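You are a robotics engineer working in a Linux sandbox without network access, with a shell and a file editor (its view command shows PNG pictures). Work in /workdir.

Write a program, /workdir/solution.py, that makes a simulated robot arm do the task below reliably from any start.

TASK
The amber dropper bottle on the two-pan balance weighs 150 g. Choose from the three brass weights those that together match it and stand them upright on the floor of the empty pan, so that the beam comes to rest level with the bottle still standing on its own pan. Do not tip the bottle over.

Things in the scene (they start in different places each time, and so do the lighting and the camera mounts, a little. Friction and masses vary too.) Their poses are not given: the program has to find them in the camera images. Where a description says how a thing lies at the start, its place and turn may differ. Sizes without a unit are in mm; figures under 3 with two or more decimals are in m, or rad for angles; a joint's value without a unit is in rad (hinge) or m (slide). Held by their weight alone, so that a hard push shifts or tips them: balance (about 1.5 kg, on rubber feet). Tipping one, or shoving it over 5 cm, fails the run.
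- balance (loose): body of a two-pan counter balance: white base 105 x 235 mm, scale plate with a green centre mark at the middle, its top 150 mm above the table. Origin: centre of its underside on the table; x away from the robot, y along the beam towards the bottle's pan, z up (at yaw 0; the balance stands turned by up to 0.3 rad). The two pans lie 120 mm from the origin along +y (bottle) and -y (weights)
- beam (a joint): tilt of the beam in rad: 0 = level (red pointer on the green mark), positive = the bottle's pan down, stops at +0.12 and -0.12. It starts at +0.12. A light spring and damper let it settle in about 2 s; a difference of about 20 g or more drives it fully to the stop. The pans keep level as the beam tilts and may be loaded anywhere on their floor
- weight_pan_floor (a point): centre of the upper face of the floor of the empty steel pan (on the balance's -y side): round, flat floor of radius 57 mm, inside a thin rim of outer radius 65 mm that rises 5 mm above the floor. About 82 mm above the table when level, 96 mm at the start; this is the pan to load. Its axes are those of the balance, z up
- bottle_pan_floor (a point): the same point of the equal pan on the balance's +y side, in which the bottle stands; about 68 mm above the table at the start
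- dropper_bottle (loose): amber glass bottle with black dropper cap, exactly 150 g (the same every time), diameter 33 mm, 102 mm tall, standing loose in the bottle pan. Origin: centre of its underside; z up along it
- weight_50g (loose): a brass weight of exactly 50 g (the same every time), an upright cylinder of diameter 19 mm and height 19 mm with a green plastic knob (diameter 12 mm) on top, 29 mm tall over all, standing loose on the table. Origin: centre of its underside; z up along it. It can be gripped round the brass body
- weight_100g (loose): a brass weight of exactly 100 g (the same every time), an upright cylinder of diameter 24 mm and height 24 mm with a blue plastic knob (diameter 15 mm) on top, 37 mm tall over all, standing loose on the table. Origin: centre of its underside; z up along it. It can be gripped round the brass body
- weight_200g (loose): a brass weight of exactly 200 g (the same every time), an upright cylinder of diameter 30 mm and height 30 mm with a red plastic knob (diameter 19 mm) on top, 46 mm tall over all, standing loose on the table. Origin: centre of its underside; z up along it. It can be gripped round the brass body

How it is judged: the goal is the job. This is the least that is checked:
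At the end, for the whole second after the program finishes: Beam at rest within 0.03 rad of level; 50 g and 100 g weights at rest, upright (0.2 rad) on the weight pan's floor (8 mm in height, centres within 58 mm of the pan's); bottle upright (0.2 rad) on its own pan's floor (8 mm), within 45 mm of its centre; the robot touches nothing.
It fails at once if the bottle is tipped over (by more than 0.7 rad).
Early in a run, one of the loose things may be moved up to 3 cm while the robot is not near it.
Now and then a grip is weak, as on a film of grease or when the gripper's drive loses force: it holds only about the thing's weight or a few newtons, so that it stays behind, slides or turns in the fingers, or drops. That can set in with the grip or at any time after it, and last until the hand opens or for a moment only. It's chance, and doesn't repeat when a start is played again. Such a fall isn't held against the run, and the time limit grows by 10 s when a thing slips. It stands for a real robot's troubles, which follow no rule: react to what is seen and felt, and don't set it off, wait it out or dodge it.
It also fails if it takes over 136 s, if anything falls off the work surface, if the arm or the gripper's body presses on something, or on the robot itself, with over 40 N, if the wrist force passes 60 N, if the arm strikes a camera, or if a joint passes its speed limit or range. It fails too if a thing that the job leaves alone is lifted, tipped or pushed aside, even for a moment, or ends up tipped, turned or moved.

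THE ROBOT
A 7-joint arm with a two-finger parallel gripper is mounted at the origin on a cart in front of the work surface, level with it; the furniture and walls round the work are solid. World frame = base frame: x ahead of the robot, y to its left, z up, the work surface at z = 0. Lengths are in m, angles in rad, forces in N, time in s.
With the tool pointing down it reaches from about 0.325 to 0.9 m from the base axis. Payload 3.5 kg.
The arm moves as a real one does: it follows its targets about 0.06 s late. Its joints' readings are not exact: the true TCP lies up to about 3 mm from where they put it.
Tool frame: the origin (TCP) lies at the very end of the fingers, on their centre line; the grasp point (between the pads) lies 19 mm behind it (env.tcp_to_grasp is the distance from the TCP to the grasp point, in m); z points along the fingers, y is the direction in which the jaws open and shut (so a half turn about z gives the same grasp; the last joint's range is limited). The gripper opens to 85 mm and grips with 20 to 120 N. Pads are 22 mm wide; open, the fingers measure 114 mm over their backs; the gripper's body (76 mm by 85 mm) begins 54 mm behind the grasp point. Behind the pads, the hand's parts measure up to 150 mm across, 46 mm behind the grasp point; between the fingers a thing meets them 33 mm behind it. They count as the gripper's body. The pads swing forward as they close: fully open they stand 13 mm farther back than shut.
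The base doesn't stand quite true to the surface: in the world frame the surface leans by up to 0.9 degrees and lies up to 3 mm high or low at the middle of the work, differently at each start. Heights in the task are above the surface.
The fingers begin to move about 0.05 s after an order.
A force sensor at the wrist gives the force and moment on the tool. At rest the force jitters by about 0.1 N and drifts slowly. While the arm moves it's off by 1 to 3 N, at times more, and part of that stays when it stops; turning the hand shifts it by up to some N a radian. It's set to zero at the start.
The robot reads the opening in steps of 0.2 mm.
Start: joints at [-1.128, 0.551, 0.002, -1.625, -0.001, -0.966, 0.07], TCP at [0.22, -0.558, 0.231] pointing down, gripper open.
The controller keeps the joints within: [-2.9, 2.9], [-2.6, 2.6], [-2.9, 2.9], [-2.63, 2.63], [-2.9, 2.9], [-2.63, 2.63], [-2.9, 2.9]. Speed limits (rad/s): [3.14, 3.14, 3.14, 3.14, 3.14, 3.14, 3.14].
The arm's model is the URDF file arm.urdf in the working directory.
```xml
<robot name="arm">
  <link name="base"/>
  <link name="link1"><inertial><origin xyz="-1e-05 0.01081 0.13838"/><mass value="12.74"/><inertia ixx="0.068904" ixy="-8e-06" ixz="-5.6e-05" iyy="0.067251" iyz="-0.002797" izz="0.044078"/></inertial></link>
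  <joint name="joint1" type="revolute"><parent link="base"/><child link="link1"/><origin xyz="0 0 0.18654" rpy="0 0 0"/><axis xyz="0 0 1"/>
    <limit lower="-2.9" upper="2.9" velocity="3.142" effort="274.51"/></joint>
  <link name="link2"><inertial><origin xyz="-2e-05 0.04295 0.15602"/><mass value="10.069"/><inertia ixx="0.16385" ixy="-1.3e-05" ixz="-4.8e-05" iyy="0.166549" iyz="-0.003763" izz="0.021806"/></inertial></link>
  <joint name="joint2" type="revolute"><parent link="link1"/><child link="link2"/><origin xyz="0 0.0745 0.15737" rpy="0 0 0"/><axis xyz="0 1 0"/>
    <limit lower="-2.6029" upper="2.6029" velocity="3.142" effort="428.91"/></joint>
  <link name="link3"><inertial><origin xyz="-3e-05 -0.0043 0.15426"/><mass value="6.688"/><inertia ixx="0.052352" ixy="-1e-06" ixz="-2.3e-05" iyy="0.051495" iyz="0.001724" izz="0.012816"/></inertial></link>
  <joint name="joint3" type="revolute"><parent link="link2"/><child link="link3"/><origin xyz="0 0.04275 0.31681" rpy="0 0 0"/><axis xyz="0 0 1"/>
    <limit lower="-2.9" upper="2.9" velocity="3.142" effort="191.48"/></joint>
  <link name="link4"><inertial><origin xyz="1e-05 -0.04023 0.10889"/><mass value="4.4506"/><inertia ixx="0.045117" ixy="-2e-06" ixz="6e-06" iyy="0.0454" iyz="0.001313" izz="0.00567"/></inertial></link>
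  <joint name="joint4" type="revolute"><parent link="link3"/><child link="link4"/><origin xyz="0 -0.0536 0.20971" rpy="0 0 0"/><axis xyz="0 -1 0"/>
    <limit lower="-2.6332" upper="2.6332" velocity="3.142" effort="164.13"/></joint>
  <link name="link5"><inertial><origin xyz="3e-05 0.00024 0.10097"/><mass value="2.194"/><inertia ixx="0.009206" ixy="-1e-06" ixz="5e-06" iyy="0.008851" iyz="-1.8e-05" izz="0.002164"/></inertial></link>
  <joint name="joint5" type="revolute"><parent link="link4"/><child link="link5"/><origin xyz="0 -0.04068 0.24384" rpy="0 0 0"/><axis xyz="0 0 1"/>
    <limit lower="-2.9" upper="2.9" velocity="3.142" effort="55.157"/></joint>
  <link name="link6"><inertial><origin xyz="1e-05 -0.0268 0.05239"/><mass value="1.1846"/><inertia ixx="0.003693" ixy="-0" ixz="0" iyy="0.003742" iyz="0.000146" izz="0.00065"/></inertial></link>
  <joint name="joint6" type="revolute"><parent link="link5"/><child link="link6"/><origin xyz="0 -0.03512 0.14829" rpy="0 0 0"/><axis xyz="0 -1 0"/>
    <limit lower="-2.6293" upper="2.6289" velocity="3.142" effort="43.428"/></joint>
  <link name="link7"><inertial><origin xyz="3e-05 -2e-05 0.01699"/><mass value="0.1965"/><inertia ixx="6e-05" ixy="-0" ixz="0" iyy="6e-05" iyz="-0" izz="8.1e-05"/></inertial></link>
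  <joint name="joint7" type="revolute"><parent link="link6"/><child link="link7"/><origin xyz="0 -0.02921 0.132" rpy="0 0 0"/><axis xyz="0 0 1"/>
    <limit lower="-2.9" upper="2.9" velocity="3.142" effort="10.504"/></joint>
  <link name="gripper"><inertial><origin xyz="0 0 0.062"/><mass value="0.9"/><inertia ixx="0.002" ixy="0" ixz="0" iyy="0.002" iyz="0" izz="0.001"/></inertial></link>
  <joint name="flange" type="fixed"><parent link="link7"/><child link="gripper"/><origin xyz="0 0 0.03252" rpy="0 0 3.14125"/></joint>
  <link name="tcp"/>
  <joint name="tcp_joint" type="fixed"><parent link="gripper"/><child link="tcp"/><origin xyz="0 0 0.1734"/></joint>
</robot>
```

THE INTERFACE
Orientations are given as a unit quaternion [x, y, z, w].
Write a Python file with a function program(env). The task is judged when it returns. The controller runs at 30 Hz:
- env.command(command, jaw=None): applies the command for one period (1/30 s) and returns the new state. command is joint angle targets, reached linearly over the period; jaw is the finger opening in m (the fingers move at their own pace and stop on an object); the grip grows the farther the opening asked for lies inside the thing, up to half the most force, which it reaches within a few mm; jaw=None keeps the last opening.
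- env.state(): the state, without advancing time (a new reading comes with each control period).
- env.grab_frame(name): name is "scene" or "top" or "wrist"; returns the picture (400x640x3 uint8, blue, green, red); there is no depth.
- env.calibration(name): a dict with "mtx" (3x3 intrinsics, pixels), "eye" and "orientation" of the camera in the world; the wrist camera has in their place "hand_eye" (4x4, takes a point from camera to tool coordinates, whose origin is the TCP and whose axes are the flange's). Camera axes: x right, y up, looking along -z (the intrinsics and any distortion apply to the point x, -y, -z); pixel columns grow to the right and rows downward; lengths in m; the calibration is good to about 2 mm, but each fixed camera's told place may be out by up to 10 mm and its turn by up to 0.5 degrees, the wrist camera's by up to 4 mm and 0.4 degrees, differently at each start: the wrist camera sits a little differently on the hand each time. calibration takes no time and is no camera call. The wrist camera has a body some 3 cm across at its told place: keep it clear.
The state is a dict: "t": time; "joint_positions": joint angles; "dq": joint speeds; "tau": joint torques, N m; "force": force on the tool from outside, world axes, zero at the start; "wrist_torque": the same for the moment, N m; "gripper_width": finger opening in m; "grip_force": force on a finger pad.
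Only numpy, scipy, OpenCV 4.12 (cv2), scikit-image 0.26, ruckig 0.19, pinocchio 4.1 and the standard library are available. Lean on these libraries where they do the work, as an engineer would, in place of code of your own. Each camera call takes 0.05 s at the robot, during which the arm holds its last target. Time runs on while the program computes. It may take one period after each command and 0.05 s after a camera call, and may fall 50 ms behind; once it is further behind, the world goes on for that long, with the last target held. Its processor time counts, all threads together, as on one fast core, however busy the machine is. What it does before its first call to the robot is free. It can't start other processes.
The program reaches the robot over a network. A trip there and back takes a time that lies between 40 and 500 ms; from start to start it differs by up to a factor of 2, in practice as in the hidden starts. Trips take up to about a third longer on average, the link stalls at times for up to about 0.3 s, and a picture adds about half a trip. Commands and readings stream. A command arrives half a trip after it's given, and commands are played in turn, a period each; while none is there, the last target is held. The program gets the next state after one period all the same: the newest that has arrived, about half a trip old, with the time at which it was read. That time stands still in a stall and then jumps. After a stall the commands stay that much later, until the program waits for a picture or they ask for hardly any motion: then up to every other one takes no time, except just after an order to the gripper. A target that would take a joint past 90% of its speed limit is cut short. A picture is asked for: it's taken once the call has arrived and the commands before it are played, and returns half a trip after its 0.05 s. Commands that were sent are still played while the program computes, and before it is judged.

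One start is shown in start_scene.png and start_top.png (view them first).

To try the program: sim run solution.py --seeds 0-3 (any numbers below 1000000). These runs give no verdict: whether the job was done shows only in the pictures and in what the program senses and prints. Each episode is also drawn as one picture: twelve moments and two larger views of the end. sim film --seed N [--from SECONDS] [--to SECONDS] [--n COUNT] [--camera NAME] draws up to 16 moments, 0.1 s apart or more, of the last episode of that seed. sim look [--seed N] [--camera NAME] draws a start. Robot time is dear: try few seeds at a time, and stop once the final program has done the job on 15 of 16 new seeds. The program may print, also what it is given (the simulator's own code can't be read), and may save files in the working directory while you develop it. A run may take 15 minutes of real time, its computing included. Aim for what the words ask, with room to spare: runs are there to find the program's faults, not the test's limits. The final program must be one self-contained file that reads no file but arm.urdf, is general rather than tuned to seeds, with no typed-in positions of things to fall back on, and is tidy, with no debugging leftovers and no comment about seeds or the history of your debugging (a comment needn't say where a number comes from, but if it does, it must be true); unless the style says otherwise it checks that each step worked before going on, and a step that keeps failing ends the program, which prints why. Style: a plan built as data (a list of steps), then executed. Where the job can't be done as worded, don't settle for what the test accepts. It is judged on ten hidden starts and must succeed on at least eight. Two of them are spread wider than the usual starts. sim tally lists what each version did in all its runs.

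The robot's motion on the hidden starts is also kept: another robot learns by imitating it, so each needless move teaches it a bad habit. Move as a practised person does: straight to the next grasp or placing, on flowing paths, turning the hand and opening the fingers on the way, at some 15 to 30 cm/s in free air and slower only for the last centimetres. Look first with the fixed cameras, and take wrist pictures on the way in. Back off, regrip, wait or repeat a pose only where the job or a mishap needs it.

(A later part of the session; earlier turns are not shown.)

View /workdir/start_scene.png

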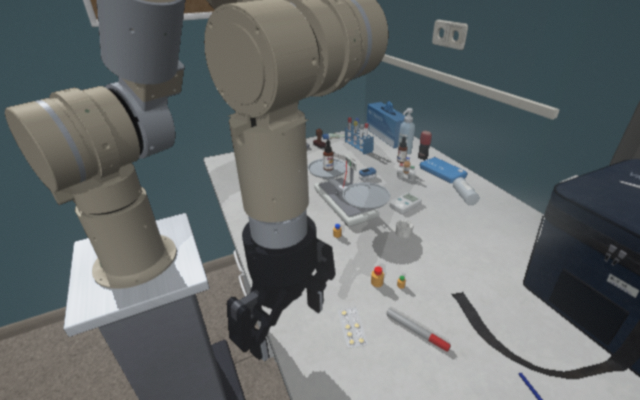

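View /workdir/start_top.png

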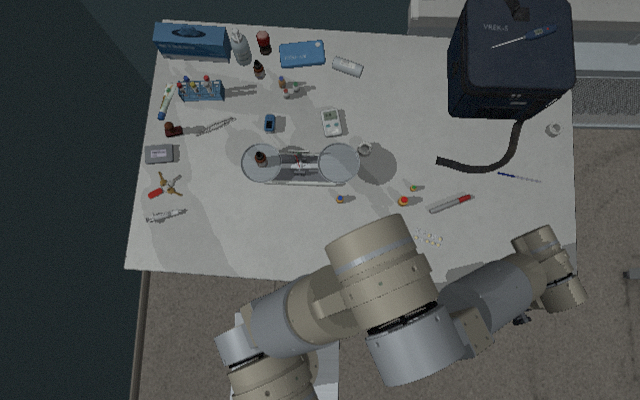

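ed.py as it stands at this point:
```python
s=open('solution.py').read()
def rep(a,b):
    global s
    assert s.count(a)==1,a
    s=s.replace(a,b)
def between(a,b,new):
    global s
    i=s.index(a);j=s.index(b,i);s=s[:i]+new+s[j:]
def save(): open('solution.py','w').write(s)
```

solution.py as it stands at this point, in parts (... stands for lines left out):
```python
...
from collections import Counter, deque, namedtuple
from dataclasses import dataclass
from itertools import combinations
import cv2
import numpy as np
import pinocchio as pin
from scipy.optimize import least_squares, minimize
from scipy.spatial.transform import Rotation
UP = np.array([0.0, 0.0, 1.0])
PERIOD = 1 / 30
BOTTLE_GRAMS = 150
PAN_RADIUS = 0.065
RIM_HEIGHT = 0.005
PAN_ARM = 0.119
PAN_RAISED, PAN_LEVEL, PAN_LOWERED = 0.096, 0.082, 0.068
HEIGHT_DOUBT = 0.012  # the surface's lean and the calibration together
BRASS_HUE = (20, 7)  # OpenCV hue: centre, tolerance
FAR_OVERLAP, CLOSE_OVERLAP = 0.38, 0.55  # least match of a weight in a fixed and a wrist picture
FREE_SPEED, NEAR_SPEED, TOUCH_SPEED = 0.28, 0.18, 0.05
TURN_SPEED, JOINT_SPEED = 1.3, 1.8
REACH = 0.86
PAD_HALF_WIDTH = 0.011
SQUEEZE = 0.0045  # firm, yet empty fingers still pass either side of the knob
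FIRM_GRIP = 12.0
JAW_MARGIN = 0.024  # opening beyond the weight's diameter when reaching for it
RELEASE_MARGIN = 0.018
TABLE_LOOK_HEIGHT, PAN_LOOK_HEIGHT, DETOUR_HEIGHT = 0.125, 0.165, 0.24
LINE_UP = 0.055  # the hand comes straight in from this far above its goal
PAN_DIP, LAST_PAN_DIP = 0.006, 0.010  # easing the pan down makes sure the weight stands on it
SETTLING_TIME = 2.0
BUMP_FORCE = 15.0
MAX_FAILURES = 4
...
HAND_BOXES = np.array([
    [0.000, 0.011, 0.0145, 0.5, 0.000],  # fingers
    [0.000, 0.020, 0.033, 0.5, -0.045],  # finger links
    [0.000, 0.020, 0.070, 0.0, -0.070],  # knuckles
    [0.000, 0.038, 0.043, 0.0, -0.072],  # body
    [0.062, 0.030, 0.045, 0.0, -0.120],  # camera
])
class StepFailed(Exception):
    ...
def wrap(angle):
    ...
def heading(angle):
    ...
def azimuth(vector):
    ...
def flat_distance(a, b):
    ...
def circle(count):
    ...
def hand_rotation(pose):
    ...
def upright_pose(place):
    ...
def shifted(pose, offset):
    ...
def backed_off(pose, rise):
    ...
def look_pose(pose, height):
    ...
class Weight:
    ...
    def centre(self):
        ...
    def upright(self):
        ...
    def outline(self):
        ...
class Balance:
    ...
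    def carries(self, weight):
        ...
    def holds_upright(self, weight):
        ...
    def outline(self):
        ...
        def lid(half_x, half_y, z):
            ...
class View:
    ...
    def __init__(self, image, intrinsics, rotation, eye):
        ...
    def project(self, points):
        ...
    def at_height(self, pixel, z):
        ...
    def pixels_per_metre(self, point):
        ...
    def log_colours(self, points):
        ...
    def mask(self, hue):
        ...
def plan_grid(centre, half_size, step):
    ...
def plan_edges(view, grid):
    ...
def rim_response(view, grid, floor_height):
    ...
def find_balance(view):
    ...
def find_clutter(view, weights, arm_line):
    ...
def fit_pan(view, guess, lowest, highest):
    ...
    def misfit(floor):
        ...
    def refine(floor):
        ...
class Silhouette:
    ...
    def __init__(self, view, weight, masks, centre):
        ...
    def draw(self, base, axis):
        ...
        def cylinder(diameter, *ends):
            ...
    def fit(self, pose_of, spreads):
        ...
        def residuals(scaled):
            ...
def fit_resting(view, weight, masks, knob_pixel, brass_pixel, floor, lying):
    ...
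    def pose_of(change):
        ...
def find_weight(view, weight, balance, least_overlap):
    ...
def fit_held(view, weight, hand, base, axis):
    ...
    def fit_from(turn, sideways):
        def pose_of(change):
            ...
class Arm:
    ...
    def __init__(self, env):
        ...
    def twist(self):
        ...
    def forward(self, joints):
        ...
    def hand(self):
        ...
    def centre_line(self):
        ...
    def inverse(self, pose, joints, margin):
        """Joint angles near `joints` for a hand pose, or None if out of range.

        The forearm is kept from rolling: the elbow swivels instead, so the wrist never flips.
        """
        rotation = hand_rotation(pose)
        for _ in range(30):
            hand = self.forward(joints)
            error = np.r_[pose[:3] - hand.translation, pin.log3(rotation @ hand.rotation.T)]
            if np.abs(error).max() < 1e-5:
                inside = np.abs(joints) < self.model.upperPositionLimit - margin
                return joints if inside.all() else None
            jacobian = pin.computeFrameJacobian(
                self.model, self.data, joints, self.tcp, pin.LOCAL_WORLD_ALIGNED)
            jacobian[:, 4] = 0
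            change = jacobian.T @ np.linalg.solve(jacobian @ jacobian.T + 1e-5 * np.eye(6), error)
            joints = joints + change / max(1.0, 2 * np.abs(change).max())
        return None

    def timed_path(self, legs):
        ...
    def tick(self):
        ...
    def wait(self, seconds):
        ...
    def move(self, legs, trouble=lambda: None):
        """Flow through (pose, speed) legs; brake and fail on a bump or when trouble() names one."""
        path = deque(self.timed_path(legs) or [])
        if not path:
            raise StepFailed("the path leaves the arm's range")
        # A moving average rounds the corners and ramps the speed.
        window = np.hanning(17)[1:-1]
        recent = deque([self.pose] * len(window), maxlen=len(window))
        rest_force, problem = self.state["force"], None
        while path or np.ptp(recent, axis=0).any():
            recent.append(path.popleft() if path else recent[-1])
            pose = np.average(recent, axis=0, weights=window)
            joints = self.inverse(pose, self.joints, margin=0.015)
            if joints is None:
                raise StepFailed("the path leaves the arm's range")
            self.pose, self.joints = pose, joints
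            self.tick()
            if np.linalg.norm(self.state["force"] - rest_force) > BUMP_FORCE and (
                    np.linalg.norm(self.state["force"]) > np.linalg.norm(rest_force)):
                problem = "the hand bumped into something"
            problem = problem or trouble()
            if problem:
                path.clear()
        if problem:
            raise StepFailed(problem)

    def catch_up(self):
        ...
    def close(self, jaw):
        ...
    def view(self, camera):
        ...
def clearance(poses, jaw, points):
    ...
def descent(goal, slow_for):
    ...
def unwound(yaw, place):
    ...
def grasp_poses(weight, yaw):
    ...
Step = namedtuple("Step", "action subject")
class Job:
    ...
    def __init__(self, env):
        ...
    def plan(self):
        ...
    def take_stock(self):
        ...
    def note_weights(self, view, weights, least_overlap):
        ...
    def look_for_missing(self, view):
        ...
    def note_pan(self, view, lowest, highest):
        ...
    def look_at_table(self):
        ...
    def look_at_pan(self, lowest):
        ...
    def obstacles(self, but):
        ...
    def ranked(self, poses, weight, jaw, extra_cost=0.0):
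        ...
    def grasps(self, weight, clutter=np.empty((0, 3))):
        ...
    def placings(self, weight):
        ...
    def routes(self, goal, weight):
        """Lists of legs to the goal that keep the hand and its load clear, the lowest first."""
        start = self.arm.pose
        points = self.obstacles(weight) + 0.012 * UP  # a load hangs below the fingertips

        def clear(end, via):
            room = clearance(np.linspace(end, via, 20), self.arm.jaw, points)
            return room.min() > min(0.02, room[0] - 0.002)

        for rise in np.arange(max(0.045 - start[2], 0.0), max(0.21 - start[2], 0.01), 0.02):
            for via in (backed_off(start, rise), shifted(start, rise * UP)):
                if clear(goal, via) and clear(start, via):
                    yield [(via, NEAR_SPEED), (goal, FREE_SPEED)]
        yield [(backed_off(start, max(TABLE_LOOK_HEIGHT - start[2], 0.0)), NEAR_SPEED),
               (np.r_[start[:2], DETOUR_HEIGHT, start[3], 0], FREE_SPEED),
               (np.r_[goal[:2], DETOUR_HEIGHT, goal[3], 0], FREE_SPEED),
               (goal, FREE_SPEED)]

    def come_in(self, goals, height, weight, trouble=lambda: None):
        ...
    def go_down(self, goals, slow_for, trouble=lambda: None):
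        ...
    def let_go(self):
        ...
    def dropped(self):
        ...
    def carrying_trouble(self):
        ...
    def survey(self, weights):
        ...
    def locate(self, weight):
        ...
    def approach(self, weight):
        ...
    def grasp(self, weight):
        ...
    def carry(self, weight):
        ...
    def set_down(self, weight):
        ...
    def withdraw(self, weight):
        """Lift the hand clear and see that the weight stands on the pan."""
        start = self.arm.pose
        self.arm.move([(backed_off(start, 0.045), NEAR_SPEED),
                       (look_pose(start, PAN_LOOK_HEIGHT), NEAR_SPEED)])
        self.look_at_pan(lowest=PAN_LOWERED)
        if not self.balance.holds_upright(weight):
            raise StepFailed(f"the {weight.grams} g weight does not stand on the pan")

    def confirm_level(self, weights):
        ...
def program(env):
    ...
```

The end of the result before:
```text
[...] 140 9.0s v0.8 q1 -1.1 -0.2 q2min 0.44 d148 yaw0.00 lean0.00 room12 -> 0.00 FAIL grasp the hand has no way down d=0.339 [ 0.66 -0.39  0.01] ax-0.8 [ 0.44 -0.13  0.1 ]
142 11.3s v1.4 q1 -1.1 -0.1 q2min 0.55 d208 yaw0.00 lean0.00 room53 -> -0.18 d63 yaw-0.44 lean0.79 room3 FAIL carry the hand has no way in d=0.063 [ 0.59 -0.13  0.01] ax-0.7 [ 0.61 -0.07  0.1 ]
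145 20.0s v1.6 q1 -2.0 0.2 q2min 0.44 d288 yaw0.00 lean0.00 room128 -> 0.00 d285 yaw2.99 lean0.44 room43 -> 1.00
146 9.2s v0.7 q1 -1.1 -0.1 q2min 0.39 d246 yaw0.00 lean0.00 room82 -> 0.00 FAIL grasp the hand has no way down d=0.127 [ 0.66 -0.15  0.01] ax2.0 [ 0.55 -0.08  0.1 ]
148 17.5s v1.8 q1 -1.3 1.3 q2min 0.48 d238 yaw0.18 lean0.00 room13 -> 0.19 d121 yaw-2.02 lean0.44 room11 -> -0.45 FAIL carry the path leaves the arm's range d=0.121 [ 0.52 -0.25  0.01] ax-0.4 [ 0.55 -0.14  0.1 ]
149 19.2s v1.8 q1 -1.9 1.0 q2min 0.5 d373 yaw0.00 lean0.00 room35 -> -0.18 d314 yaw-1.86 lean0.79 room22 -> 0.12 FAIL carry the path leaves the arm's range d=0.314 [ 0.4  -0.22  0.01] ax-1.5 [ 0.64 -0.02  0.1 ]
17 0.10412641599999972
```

```bash
cd /workdir; python3 - <<'E'
from ed import *
rep("return joints if inside.all() else None","# An upright upper arm would line up the first and third joints.\n                return joints if inside.all() and joints[1] > 0.15 + margin else None")
rep("""            self.pose, self.joints = pose, joints
            self.tick()
""","""            self.pose = pose
            periods = int(np.abs(joints - self.joints).max() / (1.3 * JOINT_SPEED * PERIOD)) + 1
            for target in np.linspace(self.joints, joints, periods + 1)[1:]:
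                self.joints = target
                self.tick()
""")
rep("for via in (backed_off(start, rise), shifted(start, rise * UP)):","for via in (backed_off(start, rise), shifted(start, rise * UP),\n                        look_pose(start, start[2] + rise)):")
rep("""        self.arm.move([(backed_off(start, 0.045), NEAR_SPEED),
                       (look_pose(start, PAN_LOOK_HEIGHT), NEAR_SPEED)])
""","""        legs = [(backed_off(start, 0.045), NEAR_SPEED), (look_pose(start, PAN_LOOK_HEIGHT), NEAR_SPEED)]
        self.arm.move(legs if self.arm.timed_path(legs) else legs[:1])
""")
save()
E
OMP_NUM_THREADS=1 python3 off.py | tail -n +9 | cut -c1-170; cat solution.py devtail.py > dev.py; sim run dev.py --seeds 0,38,20,29
```

```text
47 6.1s v1.3 q1 -1.1 -0.3 q2min 0.55 d70 yaw-0.33 lean0.52 room7 FAIL carry the hand has no way in d=0.070 [ 0.69 -0.18  0.  ] ax0.0 [ 0.63 -0.15  0.1 ]
80 11.0s v1.8 q1 -1.3 -0.2 q2min 0.39 d84 yaw0.78 lean-0.52 room18 -> 0.82 d79 yaw0.18 lean0.39 room7 FAIL carry the hand has no way in d=0.079 [ 0.72 -0.22  0.  ] ax0.0 
108 11.2s v1.4 q1 -1.1 -0.1 q2min 0.55 d113 yaw0.00 lean0.13 room11 -> 0.00 d65 yaw-0.01 lean0.52 room4 FAIL carry the hand has no way in d=0.065 [ 0.69 -0.13  0.  ] ax0.
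110 17.5s v1.8 q1 -1.7 1.3 q2min 0.46 d345 yaw0.00 lean0.00 room39 -> -0.18 d173 yaw-1.84 lean0.79 room109 -> -0.20 FAIL carry the path leaves the arm's range d=0.173 [ 0
112 14.7s v1.7 q1 -1.1 0.7 q2min 0.46 d227 yaw0.00 lean0.00 room59 -> 0.00 d223 yaw0.14 lean0.79 room16 -> -0.09 FAIL carry the path leaves the arm's range d=0.223 [ 0.33
115 9.5s v0.7 q1 -1.1 0.1 q2min 0.39 d294 yaw0.00 lean0.00 room40 -> 0.00 FAIL grasp the hand has no way down d=0.327 [ 0.32 -0.17  0.01] ax-3.1 [0.6  0.01 0.1 ]
119 16.5s v1.8 q1 -1.1 1.2 q2min 0.48 d222 yaw0.00 lean0.00 room57 -> 0.00 d122 yaw-0.83 lean0.61 room5 -> -0.44 FAIL carry the path leaves the arm's range d=0.122 [ 0.55
123 9.0s v0.8 q1 -1.1 -0.2 q2min 0.41 d182 yaw0.00 lean0.00 room44 -> 0.00 FAIL grasp the hand has no way down d=0.187 [ 0.37 -0.11  0.01] ax2.3 [ 0.55 -0.17  0.1 ]
124 21.2s v1.9 q1 -1.1 1.3 q2min 0.49 d338 yaw0.00 lean0.00 room58 -> -0.18 d242 yaw1.51 lean0.44 room13 -> -0.51
129 9.1s v1.4 q1 -1.1 -0.2 q2min 0.5 d85 yaw0.00 lean0.39 room11 -> 0.00 FAIL grasp the hand has no way down d=0.133 [ 0.44 -0.12  0.01] ax-1.1 [ 0.56 -0.16  0.1 ]
130 21.0s v1.9 q1 -2.0 0.0 q2min 0.26 d102 yaw0.32 lean0.52 room12 -> 0.32 d148 yaw-1.20 lean0.79 room27 -> 1.21
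133 19.6s v1.6 q1 -1.8 0.2 q2min 0.53 d406 yaw0.00 lean0.00 room76 -> 0.00 d279 yaw3.03 lean0.44 room59 -> 1.16
134 9.3s v0.6 q1 -1.1 -0.2 q2min 0.5 d155 yaw0.00 lean0.00 room15 -> 0.00 FAIL grasp the hand has no way down d=0.323 [ 0.34 -0.32  0.01] ax2.6 [ 0.63 -0.18  0.1 ]
135 11.2s v1.4 q1 -1.1 -0.2 q2min 0.55 d182 yaw0.00 lean0.00 room50 -> 0.00 d76 yaw-0.43 lean0.61 room19 FAIL carry the hand has no way in d=0.076 [ 0.64 -0.18  0.01] ax-
138 17.7s v1.8 q1 -1.6 1.0 q2min 0.44 d344 yaw0.00 lean0.00 room162 -> 0.00 d238 yaw-1.21 lean0.79 room75 -> -0.11 FAIL carry the path leaves the arm's range d=0.238 [ 0.
140 9.0s v0.8 q1 -1.1 -0.2 q2min 0.44 d148 yaw0.00 lean0.00 room12 -> 0.00 FAIL grasp the hand has no way down d=0.339 [ 0.66 -0.39  0.01] ax-0.8 [ 0.44 -0.13  0.1 ]
142 10.8s v1.4 q1 -1.1 -0.1 q2min 0.55 d208 yaw0.00 lean0.00 room53 -> -0.18 d63 yaw-0.44 lean0.79 room3 FAIL carry the hand has no way in d=0.063 [ 0.59 -0.13  0.01] ax-
145 20.0s v1.6 q1 -2.0 0.2 q2min 0.44 d288 yaw0.00 lean0.00 room128 -> 0.00 d285 yaw2.99 lean0.44 room43 -> 1.00
146 9.2s v0.7 q1 -1.1 -0.1 q2min 0.39 d246 yaw0.00 lean0.00 room82 -> 0.00 FAIL grasp the hand has no way down d=0.127 [ 0.66 -0.15  0.01] ax2.0 [ 0.55 -0.08  0.1 ]
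148 17.5s v1.8 q1 -1.3 1.3 q2min 0.48 d238 yaw0.18 lean0.00 room13 -> 0.19 d121 yaw-2.02 lean0.44 room11 -> -0.45 FAIL carry the path leaves the arm's range d=0.121 [ 0.5
149 19.2s v1.8 q1 -1.9 1.0 q2min 0.5 d373 yaw0.00 lean0.00 room35 -> -0.18 d314 yaw-1.86 lean0.79 room22 -> 0.12 FAIL carry the path leaves the arm's range d=0.314 [ 0.4 
17 0.17075594599999988
seed 0: ran (27.7 s, 1.18 s of it while the program computed)
  peaks (forces smoothed over 0.04 s; joint_speed as a share of its limit): {'wrist_N': 6.04, 'joint_speed': 0.48}
  printed:
    0.5 survey [ 0.221 -0.558  0.231 -1.195  0.   ] w0.0855 f0 pan [ 0.494 -0.146  0.096] 200:[ 0.5413 -0.2493  0.    ] 100:[ 0.4818 -0.2382 -0.    ] 50:[ 0.4231 -0.1619  0.    ]
    3.6 approach [ 0.479 -0.267  0.125 -1.682  0.393] w0.0481 f0 pan [ 0.494 -0.146  0.096] 200:[ 0.5373 -0.2395  0.    ] 100:[ 0.4759 -0.2294  0.    ] 50:[ 0.4145 -0.1505  0.    ]
    5.8 grasp [ 0.476 -0.226  0.014 -1.622  0.524] w0.0215 f59 pan [ 0.494 -0.146  0.096] [ 0.0097 -0.      0.0109] [-0.5    0.    -0.866]
    8.1 carry [ 0.514 -0.175  0.165 -1.484  0.524] w0.0215 f59 pan [ 0.4864 -0.1409  0.0983] [0.009  0.0019 0.0091] [-0.5    0.    -0.866]
    9.9 set_down [ 0.504 -0.153  0.105 -0.932  0.524] w0.0215 f59 pan [ 0.4864 -0.1409  0.0983] [0.009  0.0019 0.0091] [-0.5    0.    -0.866]
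    11.6 withdraw [ 0.516 -0.168  0.165 -0.932  0.524] w0.0420 f0 pan [ 0.485  -0.1417  0.0982] 200:[ 0.5339 -0.245   0.    ] 100:[ 0.5046 -0.1552  0.0982] 50:[ 0.4145 -0.1505  0.    ]
    14.1 approach [ 0.362 -0.224  0.125 -2.187  0.785] w0.0429 f0 pan [ 0.485  -0.1417  0.0982] 200:[ 0.5469 -0.2365  0.    ] 100:[ 0.5046 -0.1552  0.0982] 50:[ 0.4329 -0.1338 -0.    ]
    14.1 grasp [ 0.362 -0.224  0.125 -2.187  0.785] w0.0429 f0 pan [ 0.485  -0.1417  0.0982] [0.009  0.0019 0.0091] [-0.5    0.    -0.866]
    grasp: the hand has no way down
    17.3 approach [ 0.419 -0.129  0.125 -0.3    0.   ] w0.0429 f0 pan [ 0.485  -0.1417  0.0982] 200:[ 0.5469 -0.2365  0.    ] 100:[ 0.5065 -0.1606  0.0982]
    approach: the 50 g weight is not where it was seen
    20.2 approach [ 0.417 -0.132  0.125 -0.307  0.   ] w0.0429 f0 pan [ 0.485  -0.1417  0.0982] 200:[ 0.5469 -0.2365  0.    ] 100:[ 0.5074 -0.1591  0.0982]
    approach: the 50 g weight is not where it was seen
    23.0 approach [ 0.417 -0.132  0.125 -0.306  0.   ] w0.0429 f0 pan [ 0.485  -0.1417  0.0982] 200:[ 0.5469 -0.2365  0.    ] 100:[ 0.5075 -0.1583  0.0982]
    approach: the 50 g weight is not where it was seen
    26.1 approach [ 0.417 -0.132  0.125 -0.306  0.   ] w0.0429 f0 pan [ 0.485  -0.1417  0.0982] 200:[ 0.5469 -0.2365  0.    ] 100:[ 0.5073 -0.1588  0.0982]
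    approach: the 50 g weight is not where it was seen
    Giving up: approach keeps failing.
    data/r_2121319.pkl
seed 38: ran (29.35 s, 1.13 s of it while the program computed)
  peaks (forces smoothed over 0.04 s; joint_speed as a share of its limit): {'wrist_N': 7.21, 'joint_speed': 0.4}
  printed:
    1.1 survey [ 0.219 -0.554  0.224 -1.195  0.   ] w0.0855 f0 pan [ 0.534 -0.13   0.096] 200:[ 0.4554 -0.3794  0.    ] 100:[ 0.5004 -0.2336 -0.    ] 50:[ 0.6185 -0.188   0.    ]
    3.7 approach [ 0.499 -0.247  0.125 -1.659  0.262] w0.0481 f0 pan [ 0.534 -0.13   0.096] 200:[ 0.4554 -0.3794  0.    ] 100:[ 0.4911 -0.2334  0.    ] 50:[ 0.6119 -0.1847 -0.    ]
    5.8 grasp [ 0.491 -0.232  0.012 -1.643  0.262] w0.0215 f59 pan [ 0.534 -0.13   0.096] [ 0.0045 -0.      0.0109] [-0.2588  0.     -0.9659]
    6.5 carry [ 0.491 -0.241  0.046 -1.643  0.262] w0.0236 f2 pan [ 0.534 -0.13   0.096] [ 0.0045 -0.      0.0109] [-0.2588  0.     -0.9659]
    carry: the grip went weak at lift-off
    the 100 g weight slipped out of the fingers
    8.8 approach [ 0.487 -0.246  0.125 -1.63   0.262] w0.0481 f0 pan [ 0.534 -0.13   0.096] 200:[ 0.4554 -0.3794  0.    ] 100:[ 0.4875 -0.2336  0.    ] 50:[ 0.6354 -0.196  -0.    ]
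    11.1 grasp [ 0.488 -0.232  0.012 -1.61   0.262] w0.0215 f59 pan [ 0.534 -0.13   0.096] [ 0.0045 -0.      0.0109] [-0.2588  0.     -0.9659]
    13.4 carry [ 0.557 -0.136  0.165 -1.408  0.262] w0.0215 f59 pan [ 0.5248 -0.1325  0.0962] [0.0035 0.0013 0.0087] [-0.2588  0.     -0.9659]
    15.7 set_down [ 0.547 -0.139  0.1   -0.196  0.262] w0.0215 f59 pan [ 0.5248 -0.1325  0.0962] [0.0035 0.0013 0.0087] [-0.2588  0.     -0.9659]
    17.1 withdraw [ 0.549 -0.139  0.165 -0.196  0.262] w0.0420 f0 pan [ 0.5234 -0.1338  0.0963] 200:[ 0.4487 -0.3799  0.    ] 100:[ 0.5479 -0.1387  0.0963] 50:[ 0.6294 -0.2041  0.    ]
    19.0 approach [ 0.615 -0.2    0.125 -0.262  0.   ] w0.0429 f0 pan [ 0.5234 -0.1338  0.0963] 200:[ 0.4478 -0.3766  0.    ] 100:[ 0.5461 -0.1368  0.0963] 50:[ 0.6289 -0.2024 -0.    ]
    21.0 grasp [ 0.629 -0.202  0.008 -0.258  0.   ] w0.0162 f60 pan [ 0.5234 -0.1338  0.0963] [ 0.     -0.      0.0078] [-0. -0. -1.]
    23.6 carry [ 0.487 -0.141  0.165 -0.228  0.   ] w0.0162 f59 pan [ 0.5236 -0.1337  0.0923] [-0.0017  0.0019  0.0094] [-0. -0. -1.]
    25.3 set_down [ 0.504 -0.143  0.092 -0.226  0.   ] w0.0162 f59 pan [ 0.5236 -0.1337  0.0923] [-0.0017  0.0019  0.0094] [-0. -0. -1.]
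    26.8 withdraw [ 0.49  -0.14   0.165 -0.226  0.   ] w0.0370 f0 pan [ 0.524  -0.135   0.0795] 200:[ 0.4511 -0.3791 -0.    ] 100:[ 0.5504 -0.1398  0.0795] 50:[ 0.5032 -0.144   0.0795]
    The weights stand on the pan and the beam is level.
    data/r_1789510.pkl
seed 20: ran (26.14 s, 0.73 s of it while the program computed)
  peaks (forces smoothed over 0.04 s; joint_speed as a share of its limit): {'wrist_N': 6.57, 'joint_speed': 0.43}
  printed:
    0.6 survey [ 0.219 -0.554  0.224 -1.195  0.   ] w0.0855 f0 pan [ 0.608 -0.15   0.096] 200:[ 0.4671 -0.2614  0.    ] 100:[ 0.6245 -0.2568 -0.    ] 50:[ 0.4944 -0.4013  0.    ]
    4.0 approach [ 0.629 -0.27   0.125 -1.264  0.262] w0.0481 f0 pan [ 0.608 -0.15   0.096] 200:[ 0.4643 -0.2441  0.    ] 100:[ 0.6237 -0.2379  0.    ] 50:[ 0.4901 -0.3857 -0.    ]
    6.3 grasp [ 0.623 -0.235  0.014 -1.223  0.524] w0.0217 f59 pan [ 0.608 -0.15   0.096] [0.0097 0.     0.0109] [-0.5    0.    -0.866]
    8.7 carry [ 0.636 -0.171  0.165 -1.108  0.524] w0.0217 f59 pan [ 0.6081 -0.138   0.0975] [0.0105 0.0018 0.0095] [-0.5    0.    -0.866]
    10.6 set_down [ 0.627 -0.144  0.105 -0.377  0.524] w0.0217 f59 pan [ 0.6081 -0.138   0.0975] [0.0105 0.0018 0.0095] [-0.5    0.    -0.866]
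    12.4 withdraw [ 0.645 -0.151  0.165 -0.377  0.524] w0.0420 f0 pan [ 0.6076 -0.138   0.0975] 200:[ 0.4619 -0.249   0.    ] 100:[ 0.6312 -0.1448  0.0975] 50:[ 0.4901 -0.3857 -0.    ]
    15.0 approach [ 0.5   -0.396  0.125 -0.814  0.262] w0.0429 f0 pan [ 0.6076 -0.138   0.0975] 200:[ 0.4619 -0.249   0.    ] 100:[ 0.6312 -0.1448  0.0975] 50:[ 0.4724 -0.3922 -0.    ]
    17.3 grasp [ 0.472 -0.392  0.008 -0.837  0.   ] w0.0162 f59 pan [ 0.6076 -0.138   0.0975] [ 0.     -0.      0.0078] [-0. -0. -1.]
    20.1 carry [ 0.572 -0.142  0.165 -0.391  0.   ] w0.0162 f59 pan [ 0.6079 -0.138   0.0972] [0.0002 0.0017 0.0095] [-0. -0. -1.]
    21.6 set_down [ 0.587 -0.146  0.097 -0.394  0.   ] w0.0162 f59 pan [ 0.6079 -0.138   0.0972] [0.0002 0.0017 0.0095] [-0. -0. -1.]
    23.4 withdraw [ 0.573 -0.14   0.165 -0.394  0.   ] w0.0370 f0 pan [ 0.6077 -0.1384  0.0813] 200:[ 0.4648 -0.2489 -0.    ] 100:[ 0.6344 -0.1458  0.0813] 50:[ 0.5883 -0.1474  0.0813]
    The weights stand on the pan and the beam is level.
    data/r_2021023.pkl
seed 29: ran (24.57 s, 0.75 s of it while the program computed)
  peaks (forces smoothed over 0.04 s; joint_speed as a share of its limit): {'wrist_N': 6.66, 'joint_speed': 0.23}
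  printed:
    0.4 survey [ 0.219 -0.555  0.229 -1.195  0.   ] w0.0855 f0 pan [ 0.408 -0.15   0.096] 200:[ 0.542  -0.1492  0.    ] 100:[ 0.6389 -0.1614 -0.    ] 50:[ 0.4892 -0.3627  0.    ]
    3.8 approach [ 0.624 -0.158  0.125 -0.248  0.   ] w0.0481 f0 pan [ 0.408 -0.15   0.096] 200:[ 0.54   -0.1502  0.    ] 100:[ 0.6406 -0.1632  0.    ] 50:[ 0.5124 -0.3759 -0.    ]
    5.9 grasp [ 0.641 -0.163  0.009 -0.25   0.   ] w0.0217 f60 pan [ 0.408 -0.15   0.096] [ 0.     -0.      0.0088] [-0. -0. -1.]
    8.5 carry [ 0.414 -0.157  0.165 -0.364  0.   ] w0.0217 f59 pan [ 0.4173 -0.1467  0.0946] [-0.0002  0.0002  0.005 ] [-0. -0. -1.]
    9.9 set_down [ 0.438 -0.159  0.094 -0.351  0.   ] w0.0217 f59 pan [ 0.4173 -0.1467  0.0946] [-0.0002  0.0002  0.005 ] [-0. -0. -1.]
    11.6 withdraw [ 0.424 -0.154  0.165 -0.351  0.   ] w0.0420 f0 pan [ 0.4181 -0.1475  0.0955] 200:[ 0.5439 -0.1475 -0.    ] 100:[ 0.4368 -0.1577  0.0955] 50:[ 0.5124 -0.3759 -0.    ]
    13.8 approach [ 0.5   -0.367  0.125 -0.635  0.   ] w0.0429 f0 pan [ 0.4181 -0.1475  0.0955] 200:[ 0.5432 -0.1409  0.    ] 100:[ 0.4368 -0.1577  0.0955] 50:[ 0.5169 -0.3646 -0.    ]
    15.9 grasp [ 0.517 -0.365  0.008 -0.616  0.   ] w0.0164 f59 pan [ 0.4181 -0.1475  0.0955] [ 0.     -0.      0.0078] [-0. -0. -1.]
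    18.8 carry [ 0.381 -0.148  0.165 -0.372  0.   ] w0.0164 f59 pan [ 0.4177 -0.1472  0.0949] [0.     0.0005 0.0018] [-0. -0. -1.]
    20.4 set_down [ 0.395 -0.152  0.087 -0.371  0.   ] w0.0164 f59 pan [ 0.4177 -0.1472  0.0949] [0.     0.0005 0.0018] [-0. -0. -1.]
    22.0 withdraw [ 0.381 -0.147  0.165 -0.371  0.   ] w0.0370 f0 pan [ 0.4185 -0.1484  0.0824] 200:[ 0.5432 -0.1409  0.    ] 100:[ 0.4385 -0.1582  0.0824] 50:[ 0.3942 -0.1523  0.0824]
    The weights stand on the pan and the beam is level.
    data/r_2094529.pkl
seed 0 drawn, picture: /workdir/pics/film_15_0.png
seed 20 drawn, picture: /workdir/pics/film_15_20.png
seed 29 drawn, picture: /workdir/pics/film_15_29.png
seed 38 drawn, picture: /workdir/pics/film_15_38.png
4 run
```

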